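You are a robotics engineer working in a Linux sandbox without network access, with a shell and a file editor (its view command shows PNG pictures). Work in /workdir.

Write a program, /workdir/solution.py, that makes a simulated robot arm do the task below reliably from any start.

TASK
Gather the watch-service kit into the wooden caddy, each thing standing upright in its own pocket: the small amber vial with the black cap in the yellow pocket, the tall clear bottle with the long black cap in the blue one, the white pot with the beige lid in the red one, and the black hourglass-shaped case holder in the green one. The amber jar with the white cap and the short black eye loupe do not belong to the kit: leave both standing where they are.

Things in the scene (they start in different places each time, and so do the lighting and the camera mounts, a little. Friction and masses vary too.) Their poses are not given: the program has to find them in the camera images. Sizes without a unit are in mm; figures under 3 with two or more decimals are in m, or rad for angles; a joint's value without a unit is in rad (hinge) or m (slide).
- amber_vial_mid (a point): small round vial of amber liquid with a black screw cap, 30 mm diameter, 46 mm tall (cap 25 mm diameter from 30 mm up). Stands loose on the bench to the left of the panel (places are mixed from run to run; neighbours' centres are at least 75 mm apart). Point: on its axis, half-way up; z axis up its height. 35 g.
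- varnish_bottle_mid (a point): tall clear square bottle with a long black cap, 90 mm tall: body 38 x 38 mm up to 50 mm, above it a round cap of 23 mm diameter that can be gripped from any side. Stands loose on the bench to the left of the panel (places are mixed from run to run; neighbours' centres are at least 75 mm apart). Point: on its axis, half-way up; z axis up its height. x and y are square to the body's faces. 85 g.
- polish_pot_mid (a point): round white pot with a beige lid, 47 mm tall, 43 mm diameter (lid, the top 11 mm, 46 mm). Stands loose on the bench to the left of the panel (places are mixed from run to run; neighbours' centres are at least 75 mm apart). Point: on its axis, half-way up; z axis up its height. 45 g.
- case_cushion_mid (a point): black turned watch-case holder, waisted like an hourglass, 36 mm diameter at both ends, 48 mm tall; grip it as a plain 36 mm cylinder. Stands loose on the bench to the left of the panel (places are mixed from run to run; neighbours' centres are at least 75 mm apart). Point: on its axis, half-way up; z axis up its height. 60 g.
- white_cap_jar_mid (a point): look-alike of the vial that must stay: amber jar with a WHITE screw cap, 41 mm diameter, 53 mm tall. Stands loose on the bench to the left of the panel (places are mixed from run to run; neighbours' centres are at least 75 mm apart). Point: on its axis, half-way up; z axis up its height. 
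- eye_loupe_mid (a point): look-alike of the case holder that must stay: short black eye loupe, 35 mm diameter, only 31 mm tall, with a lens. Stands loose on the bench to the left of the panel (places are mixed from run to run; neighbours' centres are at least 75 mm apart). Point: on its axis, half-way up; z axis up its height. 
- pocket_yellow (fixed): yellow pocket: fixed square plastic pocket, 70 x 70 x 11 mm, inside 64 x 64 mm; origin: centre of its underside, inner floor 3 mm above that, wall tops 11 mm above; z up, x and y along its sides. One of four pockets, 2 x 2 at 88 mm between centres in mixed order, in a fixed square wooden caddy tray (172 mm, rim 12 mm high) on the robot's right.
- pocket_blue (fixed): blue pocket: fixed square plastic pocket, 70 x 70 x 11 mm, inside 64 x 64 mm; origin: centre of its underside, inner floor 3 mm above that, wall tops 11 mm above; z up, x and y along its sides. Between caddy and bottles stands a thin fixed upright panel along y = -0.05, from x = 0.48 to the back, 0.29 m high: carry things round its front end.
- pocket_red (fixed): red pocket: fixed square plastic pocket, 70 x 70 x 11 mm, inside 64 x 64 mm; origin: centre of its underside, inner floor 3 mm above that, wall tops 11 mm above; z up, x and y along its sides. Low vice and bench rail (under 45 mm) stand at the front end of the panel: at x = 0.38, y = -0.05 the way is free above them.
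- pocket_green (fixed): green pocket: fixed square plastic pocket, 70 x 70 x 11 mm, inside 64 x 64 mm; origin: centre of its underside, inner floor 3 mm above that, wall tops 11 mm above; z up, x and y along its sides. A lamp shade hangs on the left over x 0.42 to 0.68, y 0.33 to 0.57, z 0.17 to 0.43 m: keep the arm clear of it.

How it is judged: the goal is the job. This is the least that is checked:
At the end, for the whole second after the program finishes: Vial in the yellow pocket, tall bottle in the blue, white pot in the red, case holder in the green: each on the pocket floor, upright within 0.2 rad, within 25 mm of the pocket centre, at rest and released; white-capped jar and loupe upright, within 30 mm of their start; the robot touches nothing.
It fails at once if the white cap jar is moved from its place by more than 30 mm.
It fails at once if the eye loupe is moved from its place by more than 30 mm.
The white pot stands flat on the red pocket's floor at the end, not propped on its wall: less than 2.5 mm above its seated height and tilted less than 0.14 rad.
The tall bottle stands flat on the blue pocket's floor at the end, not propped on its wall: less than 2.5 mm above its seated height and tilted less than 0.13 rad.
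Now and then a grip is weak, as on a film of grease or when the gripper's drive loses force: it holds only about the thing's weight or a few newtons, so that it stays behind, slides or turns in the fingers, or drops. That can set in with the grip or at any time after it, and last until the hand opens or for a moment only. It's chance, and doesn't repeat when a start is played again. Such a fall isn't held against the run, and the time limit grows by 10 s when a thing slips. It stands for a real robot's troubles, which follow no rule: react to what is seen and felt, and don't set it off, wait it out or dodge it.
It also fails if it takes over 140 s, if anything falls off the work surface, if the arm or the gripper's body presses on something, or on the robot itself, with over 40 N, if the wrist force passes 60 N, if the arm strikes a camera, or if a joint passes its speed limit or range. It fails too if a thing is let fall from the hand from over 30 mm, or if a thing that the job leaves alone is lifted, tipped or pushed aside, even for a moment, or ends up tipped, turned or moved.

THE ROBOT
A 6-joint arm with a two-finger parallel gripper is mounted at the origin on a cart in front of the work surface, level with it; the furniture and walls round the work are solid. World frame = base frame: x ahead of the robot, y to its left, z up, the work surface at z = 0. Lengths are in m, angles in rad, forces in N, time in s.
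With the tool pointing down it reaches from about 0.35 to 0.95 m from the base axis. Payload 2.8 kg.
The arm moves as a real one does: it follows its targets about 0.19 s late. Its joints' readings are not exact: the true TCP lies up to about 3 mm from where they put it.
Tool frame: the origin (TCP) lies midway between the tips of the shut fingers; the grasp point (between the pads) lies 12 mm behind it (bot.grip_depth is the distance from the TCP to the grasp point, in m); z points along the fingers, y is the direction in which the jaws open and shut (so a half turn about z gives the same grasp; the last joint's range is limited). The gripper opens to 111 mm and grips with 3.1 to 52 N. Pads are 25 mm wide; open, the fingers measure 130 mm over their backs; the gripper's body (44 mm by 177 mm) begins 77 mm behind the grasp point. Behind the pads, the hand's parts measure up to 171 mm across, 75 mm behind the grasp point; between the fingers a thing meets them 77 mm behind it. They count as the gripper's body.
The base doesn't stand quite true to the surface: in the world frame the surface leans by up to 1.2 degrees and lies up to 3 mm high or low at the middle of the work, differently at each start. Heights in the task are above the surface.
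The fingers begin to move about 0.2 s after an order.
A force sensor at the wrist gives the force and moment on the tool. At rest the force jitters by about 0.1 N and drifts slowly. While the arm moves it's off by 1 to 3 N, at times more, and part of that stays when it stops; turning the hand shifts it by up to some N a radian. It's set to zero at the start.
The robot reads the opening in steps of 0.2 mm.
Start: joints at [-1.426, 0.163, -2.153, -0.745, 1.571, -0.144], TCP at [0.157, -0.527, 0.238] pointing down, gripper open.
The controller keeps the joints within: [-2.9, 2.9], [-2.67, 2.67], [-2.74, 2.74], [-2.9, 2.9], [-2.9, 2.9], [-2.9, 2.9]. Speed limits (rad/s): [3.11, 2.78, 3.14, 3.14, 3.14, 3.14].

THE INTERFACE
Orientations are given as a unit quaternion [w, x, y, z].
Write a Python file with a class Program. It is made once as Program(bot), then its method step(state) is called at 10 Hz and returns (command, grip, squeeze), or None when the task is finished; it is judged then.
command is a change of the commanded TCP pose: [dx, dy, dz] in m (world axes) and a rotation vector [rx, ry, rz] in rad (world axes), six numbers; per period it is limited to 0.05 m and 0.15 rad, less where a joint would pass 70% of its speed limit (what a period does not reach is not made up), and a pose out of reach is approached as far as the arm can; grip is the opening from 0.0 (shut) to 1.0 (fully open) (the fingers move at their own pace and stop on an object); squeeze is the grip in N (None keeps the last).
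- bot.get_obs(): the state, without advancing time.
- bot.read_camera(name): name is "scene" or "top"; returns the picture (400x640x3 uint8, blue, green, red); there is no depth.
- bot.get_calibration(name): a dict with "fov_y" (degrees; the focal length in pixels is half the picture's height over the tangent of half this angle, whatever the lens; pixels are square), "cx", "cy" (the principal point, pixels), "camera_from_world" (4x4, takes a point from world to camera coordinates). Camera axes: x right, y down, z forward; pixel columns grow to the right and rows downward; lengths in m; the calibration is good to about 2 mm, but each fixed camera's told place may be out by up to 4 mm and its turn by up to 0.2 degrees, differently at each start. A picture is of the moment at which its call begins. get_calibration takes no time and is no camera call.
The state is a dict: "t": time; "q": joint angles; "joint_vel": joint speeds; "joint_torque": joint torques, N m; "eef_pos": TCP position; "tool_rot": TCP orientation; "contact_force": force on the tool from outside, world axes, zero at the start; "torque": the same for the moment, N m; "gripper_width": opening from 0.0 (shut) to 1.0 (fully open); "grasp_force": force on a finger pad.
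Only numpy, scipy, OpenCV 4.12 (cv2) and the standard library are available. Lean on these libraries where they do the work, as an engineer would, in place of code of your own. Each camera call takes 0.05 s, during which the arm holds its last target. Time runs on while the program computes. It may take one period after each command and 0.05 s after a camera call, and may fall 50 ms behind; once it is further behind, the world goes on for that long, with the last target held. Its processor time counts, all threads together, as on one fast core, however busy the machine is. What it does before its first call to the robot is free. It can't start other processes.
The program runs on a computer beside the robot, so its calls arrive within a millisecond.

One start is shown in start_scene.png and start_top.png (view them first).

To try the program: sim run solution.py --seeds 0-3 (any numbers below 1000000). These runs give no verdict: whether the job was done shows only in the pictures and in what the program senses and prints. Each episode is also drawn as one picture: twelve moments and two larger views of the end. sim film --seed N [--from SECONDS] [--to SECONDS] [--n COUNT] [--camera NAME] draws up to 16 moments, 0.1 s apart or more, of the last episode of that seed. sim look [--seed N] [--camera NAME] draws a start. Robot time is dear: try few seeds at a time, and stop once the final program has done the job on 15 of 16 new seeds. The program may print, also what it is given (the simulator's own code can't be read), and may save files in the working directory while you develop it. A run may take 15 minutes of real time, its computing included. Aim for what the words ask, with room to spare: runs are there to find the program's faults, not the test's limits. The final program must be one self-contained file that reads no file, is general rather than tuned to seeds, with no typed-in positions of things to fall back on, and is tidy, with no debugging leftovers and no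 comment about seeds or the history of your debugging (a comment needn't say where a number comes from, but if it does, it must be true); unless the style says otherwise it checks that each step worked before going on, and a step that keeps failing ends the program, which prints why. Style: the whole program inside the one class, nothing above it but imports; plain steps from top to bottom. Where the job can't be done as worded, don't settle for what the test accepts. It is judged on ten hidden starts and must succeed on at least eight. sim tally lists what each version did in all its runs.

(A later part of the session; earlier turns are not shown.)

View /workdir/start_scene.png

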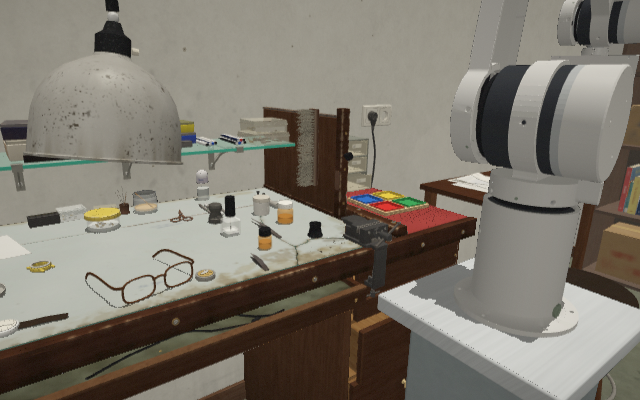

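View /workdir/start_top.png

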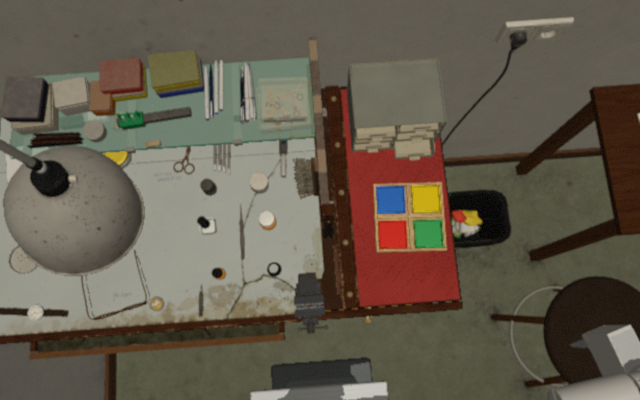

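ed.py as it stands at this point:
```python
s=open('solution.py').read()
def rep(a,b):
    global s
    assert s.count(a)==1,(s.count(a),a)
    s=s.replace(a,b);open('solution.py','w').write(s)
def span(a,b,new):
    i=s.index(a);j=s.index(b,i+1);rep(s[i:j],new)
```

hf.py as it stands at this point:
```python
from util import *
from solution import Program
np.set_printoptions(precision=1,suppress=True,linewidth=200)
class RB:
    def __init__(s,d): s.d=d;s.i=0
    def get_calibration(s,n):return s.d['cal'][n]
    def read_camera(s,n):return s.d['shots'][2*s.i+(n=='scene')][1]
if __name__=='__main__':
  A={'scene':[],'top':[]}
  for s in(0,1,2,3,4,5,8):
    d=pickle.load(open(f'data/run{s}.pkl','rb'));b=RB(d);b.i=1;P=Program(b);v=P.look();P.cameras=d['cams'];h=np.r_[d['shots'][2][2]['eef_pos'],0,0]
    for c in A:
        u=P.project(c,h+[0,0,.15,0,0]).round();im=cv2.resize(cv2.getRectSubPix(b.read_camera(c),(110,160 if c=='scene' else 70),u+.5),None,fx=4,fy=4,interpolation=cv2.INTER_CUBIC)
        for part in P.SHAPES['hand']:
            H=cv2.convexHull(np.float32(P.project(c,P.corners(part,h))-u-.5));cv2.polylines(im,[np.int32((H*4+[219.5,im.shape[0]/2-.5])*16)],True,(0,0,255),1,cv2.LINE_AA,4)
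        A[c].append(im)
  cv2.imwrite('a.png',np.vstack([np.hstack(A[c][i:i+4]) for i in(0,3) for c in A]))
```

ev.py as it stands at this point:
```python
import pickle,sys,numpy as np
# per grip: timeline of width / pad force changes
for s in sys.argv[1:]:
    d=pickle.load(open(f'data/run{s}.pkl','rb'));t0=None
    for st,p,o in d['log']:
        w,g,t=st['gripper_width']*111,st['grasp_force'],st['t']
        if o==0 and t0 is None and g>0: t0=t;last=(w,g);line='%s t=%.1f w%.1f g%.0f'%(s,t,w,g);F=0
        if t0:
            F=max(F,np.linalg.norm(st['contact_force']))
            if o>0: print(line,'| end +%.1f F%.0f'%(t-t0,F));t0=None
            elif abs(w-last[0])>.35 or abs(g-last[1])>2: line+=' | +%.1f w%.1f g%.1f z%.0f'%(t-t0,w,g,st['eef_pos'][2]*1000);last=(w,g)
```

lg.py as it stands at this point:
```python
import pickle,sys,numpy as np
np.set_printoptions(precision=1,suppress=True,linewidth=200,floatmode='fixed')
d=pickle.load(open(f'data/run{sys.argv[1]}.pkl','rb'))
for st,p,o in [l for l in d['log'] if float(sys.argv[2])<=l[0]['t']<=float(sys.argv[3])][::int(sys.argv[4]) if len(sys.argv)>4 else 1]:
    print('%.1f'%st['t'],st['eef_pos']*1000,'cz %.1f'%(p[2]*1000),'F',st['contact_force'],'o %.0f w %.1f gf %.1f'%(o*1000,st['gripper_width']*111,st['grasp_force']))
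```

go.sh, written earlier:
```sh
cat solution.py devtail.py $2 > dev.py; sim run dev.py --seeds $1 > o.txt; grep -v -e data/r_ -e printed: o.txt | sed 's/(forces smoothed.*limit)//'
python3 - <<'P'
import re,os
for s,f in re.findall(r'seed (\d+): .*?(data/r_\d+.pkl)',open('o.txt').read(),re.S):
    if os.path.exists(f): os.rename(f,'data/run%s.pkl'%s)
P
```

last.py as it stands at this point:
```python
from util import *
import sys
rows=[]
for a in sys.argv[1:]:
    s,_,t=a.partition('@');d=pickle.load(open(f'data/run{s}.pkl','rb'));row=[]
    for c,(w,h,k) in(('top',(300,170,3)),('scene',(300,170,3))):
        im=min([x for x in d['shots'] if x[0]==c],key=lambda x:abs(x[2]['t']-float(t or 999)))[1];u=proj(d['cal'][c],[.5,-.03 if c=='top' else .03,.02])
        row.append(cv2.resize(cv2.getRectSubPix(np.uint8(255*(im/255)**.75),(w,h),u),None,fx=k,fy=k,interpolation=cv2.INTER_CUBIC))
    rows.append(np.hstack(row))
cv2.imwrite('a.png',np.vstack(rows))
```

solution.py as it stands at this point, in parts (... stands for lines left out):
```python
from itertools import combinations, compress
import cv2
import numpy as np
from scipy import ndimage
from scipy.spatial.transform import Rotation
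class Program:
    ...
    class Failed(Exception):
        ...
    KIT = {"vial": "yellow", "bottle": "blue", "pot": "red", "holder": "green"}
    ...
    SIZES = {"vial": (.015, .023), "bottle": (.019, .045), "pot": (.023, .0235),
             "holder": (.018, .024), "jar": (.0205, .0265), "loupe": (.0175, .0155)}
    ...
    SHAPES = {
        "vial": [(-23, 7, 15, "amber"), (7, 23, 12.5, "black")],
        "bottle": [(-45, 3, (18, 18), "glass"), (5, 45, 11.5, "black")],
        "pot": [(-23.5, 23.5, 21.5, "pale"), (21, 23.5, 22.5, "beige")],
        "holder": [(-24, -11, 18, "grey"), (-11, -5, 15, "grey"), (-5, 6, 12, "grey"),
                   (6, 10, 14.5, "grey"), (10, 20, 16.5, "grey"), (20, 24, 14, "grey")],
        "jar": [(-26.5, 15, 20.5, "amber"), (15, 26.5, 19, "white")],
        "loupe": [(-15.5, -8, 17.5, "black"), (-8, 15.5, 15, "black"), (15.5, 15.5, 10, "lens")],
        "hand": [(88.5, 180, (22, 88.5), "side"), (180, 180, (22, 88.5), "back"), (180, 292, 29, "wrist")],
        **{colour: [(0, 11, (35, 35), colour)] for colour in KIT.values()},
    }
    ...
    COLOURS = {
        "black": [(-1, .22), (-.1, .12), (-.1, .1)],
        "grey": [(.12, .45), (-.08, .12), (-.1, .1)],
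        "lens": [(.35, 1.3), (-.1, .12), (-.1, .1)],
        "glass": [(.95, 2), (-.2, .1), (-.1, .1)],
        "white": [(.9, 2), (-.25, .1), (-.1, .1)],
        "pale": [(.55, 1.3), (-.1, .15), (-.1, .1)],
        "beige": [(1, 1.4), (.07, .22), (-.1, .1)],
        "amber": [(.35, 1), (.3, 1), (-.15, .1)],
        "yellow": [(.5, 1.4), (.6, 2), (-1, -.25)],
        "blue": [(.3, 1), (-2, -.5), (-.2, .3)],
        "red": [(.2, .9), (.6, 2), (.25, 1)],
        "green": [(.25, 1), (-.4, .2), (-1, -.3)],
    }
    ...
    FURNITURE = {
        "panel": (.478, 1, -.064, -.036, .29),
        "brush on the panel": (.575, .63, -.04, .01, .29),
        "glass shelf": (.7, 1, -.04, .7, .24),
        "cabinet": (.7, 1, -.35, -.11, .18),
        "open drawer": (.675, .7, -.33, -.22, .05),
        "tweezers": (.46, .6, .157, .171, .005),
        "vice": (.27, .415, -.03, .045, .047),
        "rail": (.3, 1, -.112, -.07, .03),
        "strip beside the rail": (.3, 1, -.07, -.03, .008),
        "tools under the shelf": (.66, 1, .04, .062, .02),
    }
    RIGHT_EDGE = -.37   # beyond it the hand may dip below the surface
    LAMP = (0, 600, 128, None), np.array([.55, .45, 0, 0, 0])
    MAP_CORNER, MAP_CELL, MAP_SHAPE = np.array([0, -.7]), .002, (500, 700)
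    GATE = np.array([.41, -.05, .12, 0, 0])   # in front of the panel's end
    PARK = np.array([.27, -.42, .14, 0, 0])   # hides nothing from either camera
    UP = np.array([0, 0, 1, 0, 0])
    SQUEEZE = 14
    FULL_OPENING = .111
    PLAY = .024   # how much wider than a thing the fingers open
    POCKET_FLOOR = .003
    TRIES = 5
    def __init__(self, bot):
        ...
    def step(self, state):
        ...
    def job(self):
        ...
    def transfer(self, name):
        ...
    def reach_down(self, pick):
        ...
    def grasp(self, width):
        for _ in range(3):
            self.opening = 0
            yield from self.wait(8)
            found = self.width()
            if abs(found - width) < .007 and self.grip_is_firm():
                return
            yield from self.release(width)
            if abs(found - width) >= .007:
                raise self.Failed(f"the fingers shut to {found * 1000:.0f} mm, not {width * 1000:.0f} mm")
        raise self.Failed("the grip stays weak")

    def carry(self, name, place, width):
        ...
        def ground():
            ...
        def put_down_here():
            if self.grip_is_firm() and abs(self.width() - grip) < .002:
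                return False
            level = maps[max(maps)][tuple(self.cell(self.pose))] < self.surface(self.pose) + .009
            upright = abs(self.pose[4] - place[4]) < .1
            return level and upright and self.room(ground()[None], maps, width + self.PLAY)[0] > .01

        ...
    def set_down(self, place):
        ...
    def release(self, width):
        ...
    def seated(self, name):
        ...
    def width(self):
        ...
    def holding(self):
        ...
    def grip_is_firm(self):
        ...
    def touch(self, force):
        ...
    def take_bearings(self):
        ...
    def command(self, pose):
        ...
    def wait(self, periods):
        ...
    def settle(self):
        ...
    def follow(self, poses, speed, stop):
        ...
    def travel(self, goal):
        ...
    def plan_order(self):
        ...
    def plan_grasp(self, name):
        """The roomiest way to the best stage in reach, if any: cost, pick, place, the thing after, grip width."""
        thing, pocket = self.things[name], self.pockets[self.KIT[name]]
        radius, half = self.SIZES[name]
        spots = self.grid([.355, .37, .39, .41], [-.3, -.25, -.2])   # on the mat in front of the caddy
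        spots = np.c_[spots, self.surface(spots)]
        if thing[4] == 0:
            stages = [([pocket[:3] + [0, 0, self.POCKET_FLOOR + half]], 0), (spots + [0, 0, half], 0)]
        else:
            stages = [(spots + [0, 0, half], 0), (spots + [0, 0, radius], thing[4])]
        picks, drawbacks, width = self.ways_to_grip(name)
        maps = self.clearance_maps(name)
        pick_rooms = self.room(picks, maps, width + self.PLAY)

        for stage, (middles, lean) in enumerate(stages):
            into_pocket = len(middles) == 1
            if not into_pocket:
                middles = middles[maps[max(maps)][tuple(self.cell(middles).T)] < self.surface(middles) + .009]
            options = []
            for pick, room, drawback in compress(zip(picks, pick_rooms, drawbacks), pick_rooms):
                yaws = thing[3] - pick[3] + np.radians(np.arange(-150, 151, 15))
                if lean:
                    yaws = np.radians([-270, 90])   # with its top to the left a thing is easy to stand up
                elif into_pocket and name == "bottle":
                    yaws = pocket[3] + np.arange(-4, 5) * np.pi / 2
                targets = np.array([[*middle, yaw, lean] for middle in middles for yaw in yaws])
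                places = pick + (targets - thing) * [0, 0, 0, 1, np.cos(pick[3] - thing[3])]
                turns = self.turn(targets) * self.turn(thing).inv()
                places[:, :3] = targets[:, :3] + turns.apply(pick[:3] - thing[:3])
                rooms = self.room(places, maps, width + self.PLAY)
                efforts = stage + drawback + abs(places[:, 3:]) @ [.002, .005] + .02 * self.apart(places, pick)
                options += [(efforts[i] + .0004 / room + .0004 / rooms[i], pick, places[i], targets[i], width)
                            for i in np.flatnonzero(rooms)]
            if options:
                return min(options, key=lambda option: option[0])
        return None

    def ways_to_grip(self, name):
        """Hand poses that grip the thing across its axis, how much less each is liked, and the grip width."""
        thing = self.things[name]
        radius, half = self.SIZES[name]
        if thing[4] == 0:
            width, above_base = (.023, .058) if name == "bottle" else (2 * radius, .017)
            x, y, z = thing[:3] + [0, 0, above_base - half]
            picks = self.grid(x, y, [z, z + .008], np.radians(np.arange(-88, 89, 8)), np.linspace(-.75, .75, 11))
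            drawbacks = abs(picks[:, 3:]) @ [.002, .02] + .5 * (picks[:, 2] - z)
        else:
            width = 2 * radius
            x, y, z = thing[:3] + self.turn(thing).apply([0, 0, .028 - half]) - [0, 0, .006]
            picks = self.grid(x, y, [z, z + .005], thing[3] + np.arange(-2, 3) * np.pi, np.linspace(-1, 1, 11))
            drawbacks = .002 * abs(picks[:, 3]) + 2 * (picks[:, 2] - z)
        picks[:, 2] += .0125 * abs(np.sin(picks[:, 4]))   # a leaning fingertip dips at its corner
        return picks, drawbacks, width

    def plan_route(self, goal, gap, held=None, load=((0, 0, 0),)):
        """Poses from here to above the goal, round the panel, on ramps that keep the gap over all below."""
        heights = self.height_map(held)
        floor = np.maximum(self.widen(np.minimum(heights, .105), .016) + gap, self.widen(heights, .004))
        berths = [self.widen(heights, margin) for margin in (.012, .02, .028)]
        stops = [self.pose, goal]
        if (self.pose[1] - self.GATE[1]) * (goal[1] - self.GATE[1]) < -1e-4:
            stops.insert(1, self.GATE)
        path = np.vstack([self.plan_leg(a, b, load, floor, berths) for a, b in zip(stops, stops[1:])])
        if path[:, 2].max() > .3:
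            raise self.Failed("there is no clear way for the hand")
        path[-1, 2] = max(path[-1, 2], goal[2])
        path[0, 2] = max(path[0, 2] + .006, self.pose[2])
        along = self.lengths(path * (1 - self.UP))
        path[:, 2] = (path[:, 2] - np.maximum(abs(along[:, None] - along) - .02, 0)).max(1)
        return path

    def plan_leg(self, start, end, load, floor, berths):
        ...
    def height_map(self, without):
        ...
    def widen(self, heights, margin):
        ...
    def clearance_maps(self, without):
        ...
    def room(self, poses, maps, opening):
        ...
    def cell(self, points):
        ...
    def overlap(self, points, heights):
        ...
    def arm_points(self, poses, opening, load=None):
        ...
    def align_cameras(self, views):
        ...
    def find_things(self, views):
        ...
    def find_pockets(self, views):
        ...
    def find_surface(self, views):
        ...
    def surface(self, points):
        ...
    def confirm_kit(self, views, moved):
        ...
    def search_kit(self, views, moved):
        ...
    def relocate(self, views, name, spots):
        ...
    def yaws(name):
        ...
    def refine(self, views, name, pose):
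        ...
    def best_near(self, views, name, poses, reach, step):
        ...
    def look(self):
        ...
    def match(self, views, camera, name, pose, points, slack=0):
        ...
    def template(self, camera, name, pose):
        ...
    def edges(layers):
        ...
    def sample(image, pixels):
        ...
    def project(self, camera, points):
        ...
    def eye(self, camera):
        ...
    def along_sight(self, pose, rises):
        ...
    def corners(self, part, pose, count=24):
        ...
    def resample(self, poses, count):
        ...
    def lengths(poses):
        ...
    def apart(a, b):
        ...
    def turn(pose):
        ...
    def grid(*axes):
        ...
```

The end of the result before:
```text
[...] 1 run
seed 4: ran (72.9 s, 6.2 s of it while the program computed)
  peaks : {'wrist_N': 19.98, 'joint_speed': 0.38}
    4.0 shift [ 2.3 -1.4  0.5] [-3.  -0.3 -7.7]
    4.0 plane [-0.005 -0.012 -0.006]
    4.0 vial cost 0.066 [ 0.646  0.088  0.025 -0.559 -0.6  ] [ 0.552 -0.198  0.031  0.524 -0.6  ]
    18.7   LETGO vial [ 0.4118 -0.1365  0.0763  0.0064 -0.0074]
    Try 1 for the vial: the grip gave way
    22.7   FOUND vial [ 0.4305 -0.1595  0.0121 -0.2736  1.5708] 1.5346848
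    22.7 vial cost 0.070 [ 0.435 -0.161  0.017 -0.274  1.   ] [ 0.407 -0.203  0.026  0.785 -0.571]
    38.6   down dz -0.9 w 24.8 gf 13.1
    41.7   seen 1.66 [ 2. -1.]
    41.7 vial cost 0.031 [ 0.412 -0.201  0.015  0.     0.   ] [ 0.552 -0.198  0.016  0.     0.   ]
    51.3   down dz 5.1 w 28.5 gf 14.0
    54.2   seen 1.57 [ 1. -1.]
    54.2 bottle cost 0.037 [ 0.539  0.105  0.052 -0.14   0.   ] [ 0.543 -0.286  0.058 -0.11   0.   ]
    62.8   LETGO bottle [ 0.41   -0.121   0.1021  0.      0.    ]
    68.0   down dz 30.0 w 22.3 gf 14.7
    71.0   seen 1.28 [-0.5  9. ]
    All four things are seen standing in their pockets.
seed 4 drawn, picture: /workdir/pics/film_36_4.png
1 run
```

```bash
cd /workdir; python3 - <<'E'
from ed import rep,span
span('        if thing[4] == 0:\n            stages','            into_pocket =','''        if thing[4] == 0:
            grips = self.standing_grips(name)
            stages = [(grips, [pocket[:3] + [0, 0, self.POCKET_FLOOR + half]], 0), (grips, spots + [0, 0, half], 0)]
        else:
            across, by_the_ends = self.lying_grips(name)
            stages = [(across, spots + [0, 0, half], 0), (across, spots + [0, 0, radius], thing[4]),
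                      (by_the_ends, spots + [0, 0, radius], thing[4])]
        maps = self.clearance_maps(name)

        for stage, ((picks, drawbacks, width), middles, lean) in enumerate(stages):
            picks = picks + np.outer(.0125 * abs(np.sin(picks[:, 4])), self.UP)   # a leaning fingertip dips
            pick_rooms = self.room(picks, maps, width + self.PLAY)
''')
rep('''            if not into_pocket:
                middles = middles[maps[max(maps)][tuple(self.cell(middles).T)] < self.surface(middles) + .009]
''','''            middles = [middle for middle in middles if into_pocket or self.free_ground(middle, maps)]
            if not middles:
                continue
''')
rep('''            level = maps[max(maps)][tuple(self.cell(self.pose))] < self.surface(self.pose) + .009
            upright = abs(self.pose[4] - place[4]) < .1
            return level and upright and self.room(ground()[None], maps, width + self.PLAY)[0] > .01
''','''            return (abs(self.pose[4] - place[4]) < .1 and self.free_ground(self.pose, maps)
                    and self.room(ground()[None], maps, width + self.PLAY)[0] > .01)
''')
rep('    def room(','''    def free_ground(self, point, maps):
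        return maps[max(maps)][tuple(self.cell(point))] < self.surface(point) + .009

    def room(''')
span('    def ways_to_grip','    def plan_route','''    def standing_grips(self, name):
        """Hand poses that grip a standing thing, how much less each is liked, and the grip width."""
        radius, half = self.SIZES[name]
        width, above_base = (.023, .058) if name == "bottle" else (2 * radius, .017)
        x, y, z = self.things[name][:3] + [0, 0, above_base - half]
        picks = self.grid(x, y, [z, z + .008], np.radians(np.arange(-88, 89, 8)), np.linspace(-.75, .75, 11))
        return picks, abs(picks[:, 3:]) @ [.002, .02] + .5 * (picks[:, 2] - z), width

    def lying_grips(self, name):
        """The same for a lying thing: one set across its axis and one by its ends."""
        thing = self.things[name]
        radius, half = self.SIZES[name]
        for along, turn, width in ((.026 - half, 0, 2 * radius), (0, np.pi / 2, 2 * half)):
            x, y, z = thing[:3] + self.turn(thing).apply([0, 0, along]) - [0, 0, .006]
            yaws = thing[3] + turn + np.arange(-2, 3) * np.pi
            picks = self.grid(x, y, [z, z + .004], yaws, np.linspace(-1, 1, 11))
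            yield picks, abs(picks[:, 3:]) @ [.002, .005] + 2 * (picks[:, 2] - z), min(width, .086)

''')
rep('.007 and self.grip','.009 and self.grip');rep('>= .007','>= .009')
E
cat > ho.py <<'E'
from hf import *
import itertools
S=[]
for s in(0,1,2,3,4,5,8,9):
    d=pickle.load(open(f'data/run{s}.pkl','rb'));b=RB(d)
    for i in range(len(d['shots'])//2):
        p=d['shots'][2*i][2]['eef_pos']
        if abs(p[1]+.05)<.01: b.i=i;P=Program(b);S.append((s,P,P.look(),np.r_[p,0,0],d['cal']['scene']['camera_from_world'][:2,:3]))
sp=np.arange(-.014,.014,.0004);g=Program.grid(sp,sp)
def ev(sh):
    Program.SHAPES['hand']=sh;r=[]
    for s,P,v,h,A in S:
        m=P.match(v,'scene','hand',h,h[:3]+g@A);r.append((s,m.max(),g[m.argmax(),1]*1000))
    r=np.array(r);return round(r[:,1].mean(),3),[(round(r[r[:,0]==s,2].mean(),1).item(),round(np.ptp(r[r[:,0]==s,2]),1).item()) for s in np.unique(r[:,0])]
print(ev(Program.SHAPES['hand']))
R=[(ev([(a,b,(22,88.5),'s'),(b,b,(22,88.5),'b'),(b,c,29,'w')]),a,b,c) for a,b,c in itertools.product((88.5,),(176,177,178,179,180,181,182,183),(289,291,293,295))]
for r in sorted(R,reverse=True)[:5]:print(r)
E
python3 ho.py
dr(){ sed "s/__DROPS__/$2/" drop.py > d_.py; bash go.sh $1 d_.py; }
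sed -i 's/n<4/n<6/' drop.py; dr 8 "{'holder':-0.13,'pot':-0.10}"; dr 7 "{'bottle':-0.09}"
```

```text
(np.float64(0.322), [(-3.4, 2.8), (0.2, 1.6), (0.9, 2.4), (-5.4, 2.0), (-5.9, 4.0), (-4.0, 0.0), (-7.2, 0.0), (-4.8, 0.0)])
((np.float64(0.361), [(-6.1, 0.8), (-4.3, 1.2), (-2.2, 0.4), (-10.2, 0.4), (-9.2, 0.8), (-9.6, 0.0), (-11.6, 0.0), (-7.6, 0.0)]), 88.5, 176, 291)
((np.float64(0.357), [(-6.6, 1.2), (-4.6, 0.8), (-2.8, 0.8), (-10.2, 0.8), (-9.3, 1.2), (-9.6, 0.0), (-12.0, 0.0), (-8.0, 0.0)]), 88.5, 176, 289)
((np.float64(0.355), [(-6.1, 1.6), (-3.4, 1.2), (-1.9, 0.4), (-10.2, 0.4), (-9.3, 1.6), (-9.6, 0.0), (-10.8, 0.0), (-7.6, 0.0)]), 88.5, 177, 291)
((np.float64(0.353), [(-6.1, 1.2), (-4.3, 1.2), (-2.2, 0.4), (-10.0, 0.8), (-8.8, 0.8), (-9.2, 0.0), (-10.8, 0.0), (-7.6, 0.0)]), 88.5, 176, 293)
((np.float64(0.35), [(-6.3, 2.4), (-3.6, 2.4), (-2.3, 0.8), (-10.1, 0.8), (-9.4, 1.2), (-9.6, 0.0), (-10.8, 0.0), (-7.6, 0.0)]), 88.5, 177, 289)
seed 8: ran (107.67 s, 9.77 s of it while the program computed)
  peaks : {'wrist_N': 28.02, 'joint_speed': 0.43}
    4.1 shift [-0.9 -0.7 -0.2] [-2.9 -1.  -6.9]
    4.1 plane [-0.004 -0.006 -0.003]
    4.1 holder cost 0.036 [0.431 0.088 0.013 0.698 0.   ] [ 0.471 -0.196  0.017  0.     0.   ]
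    16.2   LETGO holder [ 0.41   -0.1375  0.0591  0.      0.    ]
    Try 1 for the holder: the grip gave way
    20.6   FOUND holder [ 0.4385 -0.13    0.015   0.05    1.5708] 1.4795564
    20.6 holder cost 2.071 [ 0.439 -0.13   0.024 -1.521  1.   ] [ 0.37  -0.2    0.024  0.     1.   ]
    34.8   down dz 0.8 w 45.1 gf 14.4
    38.3   seen 1.78 [-3.5  0.5]
    38.3 holder cost 0.082 [ 0.367 -0.198  0.014 -1.521  0.   ] [ 0.37  -0.298  0.024 -1.571  1.571]
    53.0   down dz -4.3 w 31.4 gf 13.7
    57.9   seen 1.81 [-0.5  2.5]
    57.9 holder cost 0.031 [ 0.37  -0.298  0.015  0.     0.   ] [ 0.471 -0.196  0.017  0.     0.   ]
    68.0   down dz 12.2 w 31.8 gf 14.4
    70.4   seen 1.74 [ 2. -2.]
    70.4 pot cost 0.037 [0.433 0.22  0.013 0.    0.   ] [ 0.558 -0.19   0.016  0.     0.   ]
    79.9   down dz 1.9 w 44.4 gf 14.1
    Try 1 for the pot: the grip gave way
    84.5   FOUND pot [0.4305 0.2095 0.0195 0.     0.    ] 1.3909618
    84.5 pot cost 0.037 [0.431 0.21  0.013 0.    0.   ] [ 0.558 -0.19   0.016  0.     0.   ]
    103.0   down dz -1.4 w 44.4 gf 14.0
    105.9   seen 1.59 [ 1.5 -2. ]
    All four things are seen standing in their pockets.
seed 8 drawn, picture: /workdir/pics/film_37_8.png
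1 run
seed 7: ran (94.68 s, 9.38 s of it while the program computed)
  peaks : {'wrist_N': 8.52, 'joint_speed': 0.36}
    4.0 shift [-2.7 -0.4 -0.6] [ 0.4  0.7 -0.4]
    4.0 plane [-0.0015  0.      0.015 ]
    4.0 pot cost 0.036 [0.437 0.08  0.017 0.559 0.   ] [ 0.601 -0.196  0.016  0.     0.   ]
    21.2   down dz 0.1 w 44.4 gf 16.1
    24.2   seen 1.63 [1.5 0. ]
    24.2 vial cost 0.037 [ 0.541  0.091  0.017 -0.279  0.   ] [ 0.509 -0.279  0.014  0.     0.   ]
    37.9   down dz -1.3 w 28.3 gf 14.0
    40.8   seen 1.53 [1. 0.]
    40.8 bottle cost 0.069 [ 0.652  0.084  0.066 -0.698 -0.75 ] [ 0.597 -0.285  0.064  0.893 -0.75 ]
    52.8   LETGO bottle [ 0.4473 -0.0968  0.1113  0.1782 -0.1497]
    Try 1 for the bottle: the grip gave way
    57.2   FOUND bottle [ 0.441  -0.204   0.0144 -0.15    1.5708] 1.0794396
    57.2 bottle cost 0.039 [ 0.422 -0.201  0.015 -0.15   0.6  ] [ 0.409 -0.201  0.021  0.785 -0.971]
    74.2   down dz -5.3 w 37.1 gf 14.0
    78.4   seen 1.39 [4.  4.5]
    78.4 bottle cost 0.034 [ 0.414 -0.196  0.054  0.14   0.   ] [ 0.597 -0.285  0.055 -0.64   0.   ]
    89.3   down dz 6.2 w 22.6 gf 14.0
    92.6   seen 1.26 [1.5 0. ]
    All four things are seen standing in their pockets.
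seed 7 drawn, picture: /workdir/pics/film_38_7.png
1 run
```

```bash
cd /workdir; python3 ev.py 8 7 4; python3 lg.py 8 51.5 53.6 2; echo; python3 lg.py 8 61.5 68.6 2; echo;  python3 lg.py 7 72.5 74.8 2; echo; python3 lg.py 7 87 90 2; echo; python3 lg.py 8 75 80.3 2
```

```bash
cd /workdir; python3 last.py 8@58 8 7@78.4 7
```

View /workdir/a.png

```text
8 t=13.0 w33.6 g14 | +3.5 w35.8 g0.0 z61 | +4.1 w28.5 g0.0 z42 | +4.2 w16.8 g0.0 z42 | +4.3 w4.6 g0.0 z42 | +4.4 w0.7 g0.0 z42 | end +7.6 F4
8 t=28.8 w45.1 g14 | end +6.1 F10
8 t=44.2 w31.4 g14 | end +8.7 F5
8 t=63.6 w32.5 g14 | +3.4 w31.8 g14.0 z40 | end +4.4 F29
8 t=76.1 w44.4 g14 | +0.8 w44.7 g4.1 z20 | +1.4 w44.4 g14.2 z31 | end +3.8 F10
8 t=93.2 w44.4 g14 | end +9.8 F11
7 t=12.6 w44.4 g17 | end +8.6 F8
7 t=29.6 w34.7 g0 | +0.1 w28.3 g13.9 z17 | end +8.3 F8
7 t=47.6 w27.6 g0 | +0.1 w22.6 g14.0 z67 | +5.4 w24.8 g0.0 z112 | +6.0 w17.5 g0.0 z102 | +6.1 w5.7 g0.0 z99 | +6.2 w0.7 g0.0 z97 | end +9.6 F3
7 t=65.4 w37.1 g14 | end +8.8 F3
7 t=83.9 w27.6 g0 | +0.1 w22.6 g14.0 z54 | end +5.4 F9
4 t=12.4 w34.7 g0 | +0.1 w27.6 g14.0 z26 | +0.3 w27.9 g7.0 z26 | end +0.4 F1
4 t=13.8 w27.6 g14 | +5.2 w29.8 g0.0 z76 | +5.6 w22.6 g0.0 z52 | +5.7 w10.8 g0.0 z49 | +5.8 w1.8 g0.0 z47 | +5.9 w0.4 g0.0 z47 | end +8.9 F3
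4 t=30.4 w24.8 g13 | end +8.2 F8
4 t=46.9 w28.5 g14 | end +4.4 F3
4 t=59.8 w22.8 g14 | +3.3 w25.0 g0.6 z104 | +3.7 w22.3 g13.9 z105 | end +8.2 F20
51.5 [ 370.1 -298.4   27.0] cz 24.5 F [ 0.1  0.2 -0.9] o 0 w 31.4 gf 13.6
51.8 [ 370.1 -298.4   25.6] cz 23.2 F [ 0.4  0.5 -1.2] o 0 w 31.4 gf 13.6
52.0 [ 370.1 -298.4   24.4] cz 21.9 F [-0.0  0.2 -0.7] o 0 w 31.4 gf 13.6
52.1 [ 370.1 -298.4   23.0] cz 20.5 F [ 0.2  0.6 -0.6] o 0 w 31.4 gf 13.6
52.4 [ 370.1 -298.4   21.7] cz 19.2 F [ 0.0  0.4 -0.9] o 0 w 31.4 gf 13.6
52.5 [ 370.1 -298.4   20.3] cz 18.2 F [ 0.3  0.7 -0.7] o 0 w 31.4 gf 13.6
52.8 [ 369.9 -298.7   19.5] cz 20.3 F [0.9 0.2 4.9] o 0 w 31.4 gf 13.7
53.0 [ 369.9 -298.8   19.6] cz 20.3 F [1.2 0.5 4.4] o 60 w 31.4 gf 13.7
53.1 [ 369.9 -298.8   19.6] cz 20.3 F [1.1 0.2 4.6] o 60 w 31.4 gf 13.7
53.4 [ 369.9 -298.8   19.5] cz 20.3 F [ 0.3  0.7 -0.3] o 60 w 50.6 gf 0.0
53.5 [ 369.9 -298.8   19.5] cz 23.2 F [ 0.4  0.4 -0.4] o 60 w 59.9 gf 0.0

61.5 [ 369.4 -297.7   46.9] cz 30.1 F [0.8 0.8 0.2] o 60 w 59.9 gf 0.0
61.7 [ 369.2 -297.5   34.0] cz 27.0 F [ 0.7  0.2 -0.9] o 60 w 59.9 gf 0.0
61.9 [ 369.3 -297.6   28.2] cz 26.8 F [ 0.2 -0.6 -0.3] o 60 w 59.9 gf 0.0
62.1 [ 369.8 -298.2   28.2] cz 25.8 F [ 0.5 -0.1  0.1] o 60 w 59.9 gf 0.0
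62.3 [ 369.8 -298.2   27.5] cz 22.0 F [ 0.1  0.4 -0.4] o 60 w 59.9 gf 0.0
62.5 [ 369.7 -298.1   24.4] cz 17.5 F [ 0.7 -0.4  0.1] o 60 w 59.9 gf 0.0
62.7 [ 369.5 -297.9   19.6] cz 15.1 F [ 0.5  0.0 -0.5] o 60 w 59.9 gf 0.0
62.9 [ 369.4 -297.8   16.3] cz 14.9 F [ 0.4 -0.4 -0.3] o 60 w 59.9 gf 0.0
63.1 [ 369.6 -298.0   15.7] cz 14.9 F [0.7 0.1 0.4] o 0 w 59.9 gf 0.0
63.3 [ 369.6 -298.0   15.7] cz 14.9 F [0.5 0.2 0.3] o 0 w 59.9 gf 0.0
63.5 [ 369.6 -298.0   15.6] cz 14.9 F [0.7 0.1 0.1] o 0 w 40.7 gf 0.0
63.7 [ 369.6 -297.9   15.5] cz 14.9 F [ 0.7 -0.4  0.6] o 0 w 32.5 gf 14.0
63.9 [ 369.6 -298.0   15.6] cz 15.1 F [ 0.8 -0.1  0.6] o 0 w 32.5 gf 14.0
64.1 [ 369.6 -298.0   15.6] cz 20.3 F [ 0.7 -0.2  0.6] o 0 w 32.5 gf 14.0
64.3 [ 369.7 -298.1   16.5] cz 33.8 F [ 0.7  0.0 -0.7] o 0 w 32.5 gf 14.0
64.5 [ 373.6 -297.9   29.4] cz 40.4 F [ 1.4 -0.7 -0.7] o 0 w 32.5 gf 14.0
64.7 [ 387.1 -283.1   40.6] cz 41.2 F [1.1 0.8 0.7] o 0 w 32.5 gf 14.0
64.9 [ 403.3 -261.1   40.4] cz 41.2 F [-0.9  0.2 -1.2] o 0 w 32.5 gf 14.0
65.1 [ 423.8 -242.4   40.9] cz 41.2 F [ 0.1  1.0 -1.3] o 0 w 32.5 gf 14.0
65.3 [ 443.9 -223.4   41.6] cz 41.2 F [ 0.5 -0.9 -2.5] o 0 w 32.5 gf 14.0
65.5 [ 461.3 -206.5   42.4] cz 41.2 F [ 0.6  0.0 -1.1] o 0 w 32.5 gf 14.0
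65.7 [ 469.8 -198.2   42.9] cz 41.2 F [ 0.6 -0.3 -0.8] o 0 w 32.5 gf 14.0
65.9 [ 471.2 -197.1   43.0] cz 41.2 F [ 0.7  0.2 -0.6] o 0 w 32.5 gf 14.0
66.1 [ 471.3 -196.9   42.9] cz 41.2 F [ 0.9 -0.1 -0.3] o 0 w 32.5 gf 14.0
66.3 [ 471.5 -196.8   43.0] cz 41.2 F [ 0.7 -0.1 -0.9] o 0 w 32.5 gf 14.0
66.5 [ 471.3 -196.6   42.4] cz 41.1 F [ 1.0 -0.1 -0.3] o 0 w 32.5 gf 14.0
66.7 [ 471.0 -196.4   41.7] cz 40.4 F [ 0.6  0.1 -0.9] o 0 w 32.5 gf 14.0
66.9 [ 470.7 -196.2   41.1] cz 37.5 F [ 1.4 -0.6 -0.9] o 0 w 32.5 gf 14.0
67.1 [ 469.3 -195.3   37.5] cz 33.8 F [ 0.3 -0.2 -1.1] o 0 w 31.8 gf 14.0
67.3 [ 470.6 -196.2   35.2] cz 30.1 F [ 0.7  0.2 -0.5] o 0 w 31.8 gf 14.0
67.5 [ 470.8 -196.3   31.9] cz 26.5 F [ 0.9 -0.2 -0.7] o 0 w 31.8 gf 14.0
67.7 [ 471.8 -196.9   29.4] cz 29.9 F [-2.9  2.9 16.4] o 0 w 31.8 gf 14.4
67.9 [ 473.3 -197.8   29.1] cz 29.9 F [-4.0  2.8 19.7] o 0 w 31.8 gf 14.5
68.1 [ 473.3 -197.8   29.2] cz 29.9 F [ 0.6 -0.3  8.6] o 60 w 31.8 gf 14.2
68.3 [ 472.3 -197.2   28.2] cz 29.9 F [ 0.8  0.0 -0.4] o 60 w 39.6 gf 0.0
68.5 [ 472.4 -197.2   29.6] cz 30.3 F [ 0.6 -0.4 -0.1] o 60 w 58.8 gf 0.0

72.5 [ 409.4 -201.3   26.1] cz 24.2 F [-0.9 -0.4 -1.2] o 0 w 37.1 gf 14.0
72.7 [ 409.3 -201.2   25.2] cz 22.8 F [-0.8  0.0 -1.1] o 0 w 37.1 gf 14.0
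72.9 [ 409.3 -201.2   23.9] cz 21.5 F [-0.2 -0.0 -1.3] o 0 w 37.1 gf 14.0
73.1 [ 409.3 -201.2   22.6] cz 20.2 F [-0.6  0.4 -1.2] o 0 w 37.1 gf 14.0
73.3 [ 409.3 -201.2   21.3] cz 18.8 F [-0.7  0.0 -1.1] o 0 w 37.1 gf 14.0
73.5 [ 409.3 -201.2   20.0] cz 17.5 F [-0.4  0.2 -0.9] o 0 w 37.1 gf 14.0
73.7 [ 409.3 -201.1   18.6] cz 16.2 F [-0.6  0.2 -1.4] o 0 w 37.1 gf 14.0
73.9 [ 409.3 -201.2   17.3] cz 15.6 F [-0.7 -0.4 -0.9] o 0 w 37.1 gf 14.0
74.1 [ 409.3 -201.1   16.4] cz 15.5 F [-0.4  0.2 -1.2] o 0 w 37.1 gf 14.0
74.3 [ 409.3 -201.2   16.2] cz 15.5 F [-0.4 -0.1 -1.2] o 62 w 37.1 gf 14.0
74.5 [ 409.4 -201.3   16.2] cz 15.5 F [-0.1 -0.1 -0.2] o 62 w 44.7 gf 0.0
74.7 [ 409.4 -201.3   16.2] cz 15.9 F [-0.5 -0.1 -0.1] o 62 w 61.2 gf 0.0

87.0 [ 594.2 -285.8   82.7] cz 79.3 F [-0.2  0.1 -0.9] o 0 w 22.6 gf 14.0
87.2 [ 596.8 -285.1   81.3] cz 79.3 F [-0.2  0.0 -1.0] o 0 w 22.6 gf 14.0
87.4 [ 597.1 -285.0   80.7] cz 79.3 F [-0.3 -0.2 -1.4] o 0 w 22.6 gf 14.0
87.6 [ 597.1 -284.9   80.1] cz 78.5 F [-0.3  0.1 -1.1] o 0 w 22.6 gf 14.0
87.8 [ 596.8 -285.0   79.4] cz 75.7 F [ 0.1 -0.6 -1.4] o 0 w 22.6 gf 14.0
88.0 [ 595.9 -284.4   76.2] cz 72.0 F [ 0.0 -0.6 -0.8] o 0 w 22.6 gf 14.0
88.2 [ 596.4 -284.8   73.3] cz 68.4 F [-0.1 -1.0 -1.3] o 0 w 22.6 gf 14.0
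88.4 [ 596.9 -285.0   70.2] cz 64.7 F [ 0.1 -0.4 -0.9] o 0 w 22.6 gf 14.0
88.6 [ 597.1 -285.2   66.8] cz 61.3 F [ 0.2  0.1 -0.9] o 0 w 22.6 gf 14.0
88.8 [ 597.2 -285.2   63.3] cz 59.5 F [-0.1  0.3 -0.9] o 0 w 22.6 gf 14.0
89.0 [ 597.6 -285.5   61.5] cz 62.0 F [-2.0 -0.8  7.1] o 0 w 22.6 gf 14.0
89.2 [ 597.8 -285.6   61.5] cz 62.0 F [-2.2 -0.9  8.3] o 0 w 22.6 gf 14.0
89.4 [ 598.0 -285.7   61.5] cz 62.0 F [-0.6  0.2  0.7] o 47 w 22.6 gf 14.0
89.6 [ 597.5 -285.4   60.8] cz 62.0 F [-0.1  0.2  0.2] o 47 w 30.3 gf 0.0
89.8 [ 597.1 -285.1   60.4] cz 62.4 F [ 0.3 -0.8  0.3] o 47 w 46.4 gf 0.0

75.0 [432.8 219.2  22.4] cz 15.6 F [-0.4  0.0 -0.4] o 70 w 70.1 gf 0.0
75.2 [432.5 219.1  17.7] cz 13.2 F [ 1.1 -0.8 -0.1] o 70 w 70.1 gf 0.0
75.4 [432.4 219.1  14.3] cz 12.9 F [ 0.6  0.4 -0.2] o 70 w 70.1 gf 0.0
75.6 [432.7 219.1  13.8] cz 12.9 F [ 0.4  0.2 -0.2] o 0 w 70.1 gf 0.0
75.8 [432.8 219.2  13.8] cz 12.9 F [0.6 0.3 0.5] o 0 w 70.1 gf 0.0
76.0 [432.7 219.1  13.6] cz 12.9 F [0.6 0.5 0.4] o 0 w 50.6 gf 0.0
76.2 [432.7 219.1  13.6] cz 12.9 F [0.5 0.8 1.0] o 0 w 44.4 gf 14.0
76.4 [432.6 219.2  13.6] cz 13.1 F [ 0.6 -0.2  0.7] o 0 w 44.4 gf 14.0
76.6 [432.6 219.2  13.6] cz 18.5 F [ 0.5 -0.0  0.8] o 0 w 44.4 gf 14.0
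76.8 [433.1 219.4  14.9] cz 29.5 F [ 0.5  0.1 -0.6] o 0 w 44.4 gf 14.0
77.0 [432.1 216.2  26.9] cz 29.5 F [ 1.2  1.6 -0.0] o 0 w 44.7 gf 3.6
77.2 [431.0 209.6  31.4] cz 29.5 F [ 0.7  0.0 -0.4] o 0 w 44.7 gf 3.5
77.4 [430.1 208.0  30.6] cz 29.4 F [ 0.2  0.0 -0.7] o 0 w 44.7 gf 3.5
77.6 [429.9 207.8  30.5] cz 28.7 F [ 0.6  0.1 -0.7] o 0 w 44.4 gf 14.2
77.8 [429.9 207.7  30.5] cz 25.9 F [ 0.5  0.1 -0.5] o 0 w 44.4 gf 14.2
78.0 [428.6 207.3  27.8] cz 22.3 F [ 1.1  0.6 -1.1] o 0 w 44.4 gf 14.2
78.2 [427.8 207.1  23.4] cz 19.0 F [ 1.3 -0.3 -0.5] o 0 w 44.4 gf 14.2
78.4 [427.1 206.9  19.8] cz 17.2 F [ 0.5  0.0 -0.8] o 0 w 44.4 gf 14.2
78.6 [428.1 207.2  17.8] cz 17.0 F [ 0.4  0.0 -0.3] o 0 w 44.4 gf 14.2
78.8 [429.1 207.5  17.6] cz 16.9 F [ 0.6 -0.3 -0.5] o 0 w 44.4 gf 14.2
79.0 [429.5 207.6  17.7] cz 16.2 F [ 0.5  0.0 -0.4] o 0 w 44.4 gf 14.2
79.2 [429.7 207.6  17.3] cz 15.0 F [ 0.1 -0.2 -0.2] o 0 w 44.4 gf 14.2
79.4 [429.6 207.6  16.1] cz 13.6 F [ 0.4 -0.3 -0.4] o 0 w 44.4 gf 14.2
79.6 [429.8 207.6  14.9] cz 15.4 F [0.7 0.2 3.0] o 0 w 44.4 gf 14.1
79.8 [430.4 207.7  14.9] cz 15.4 F [-1.5 -0.1  9.6] o 0 w 44.4 gf 14.1
80.0 [430.3 207.7  14.9] cz 15.4 F [-1.4 -0.1  9.4] o 70 w 44.4 gf 14.1
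80.2 [430.3 207.7  14.8] cz 15.4 F [ 0.1  0.1 -0.3] o 70 w 52.0 gf 0.0
```

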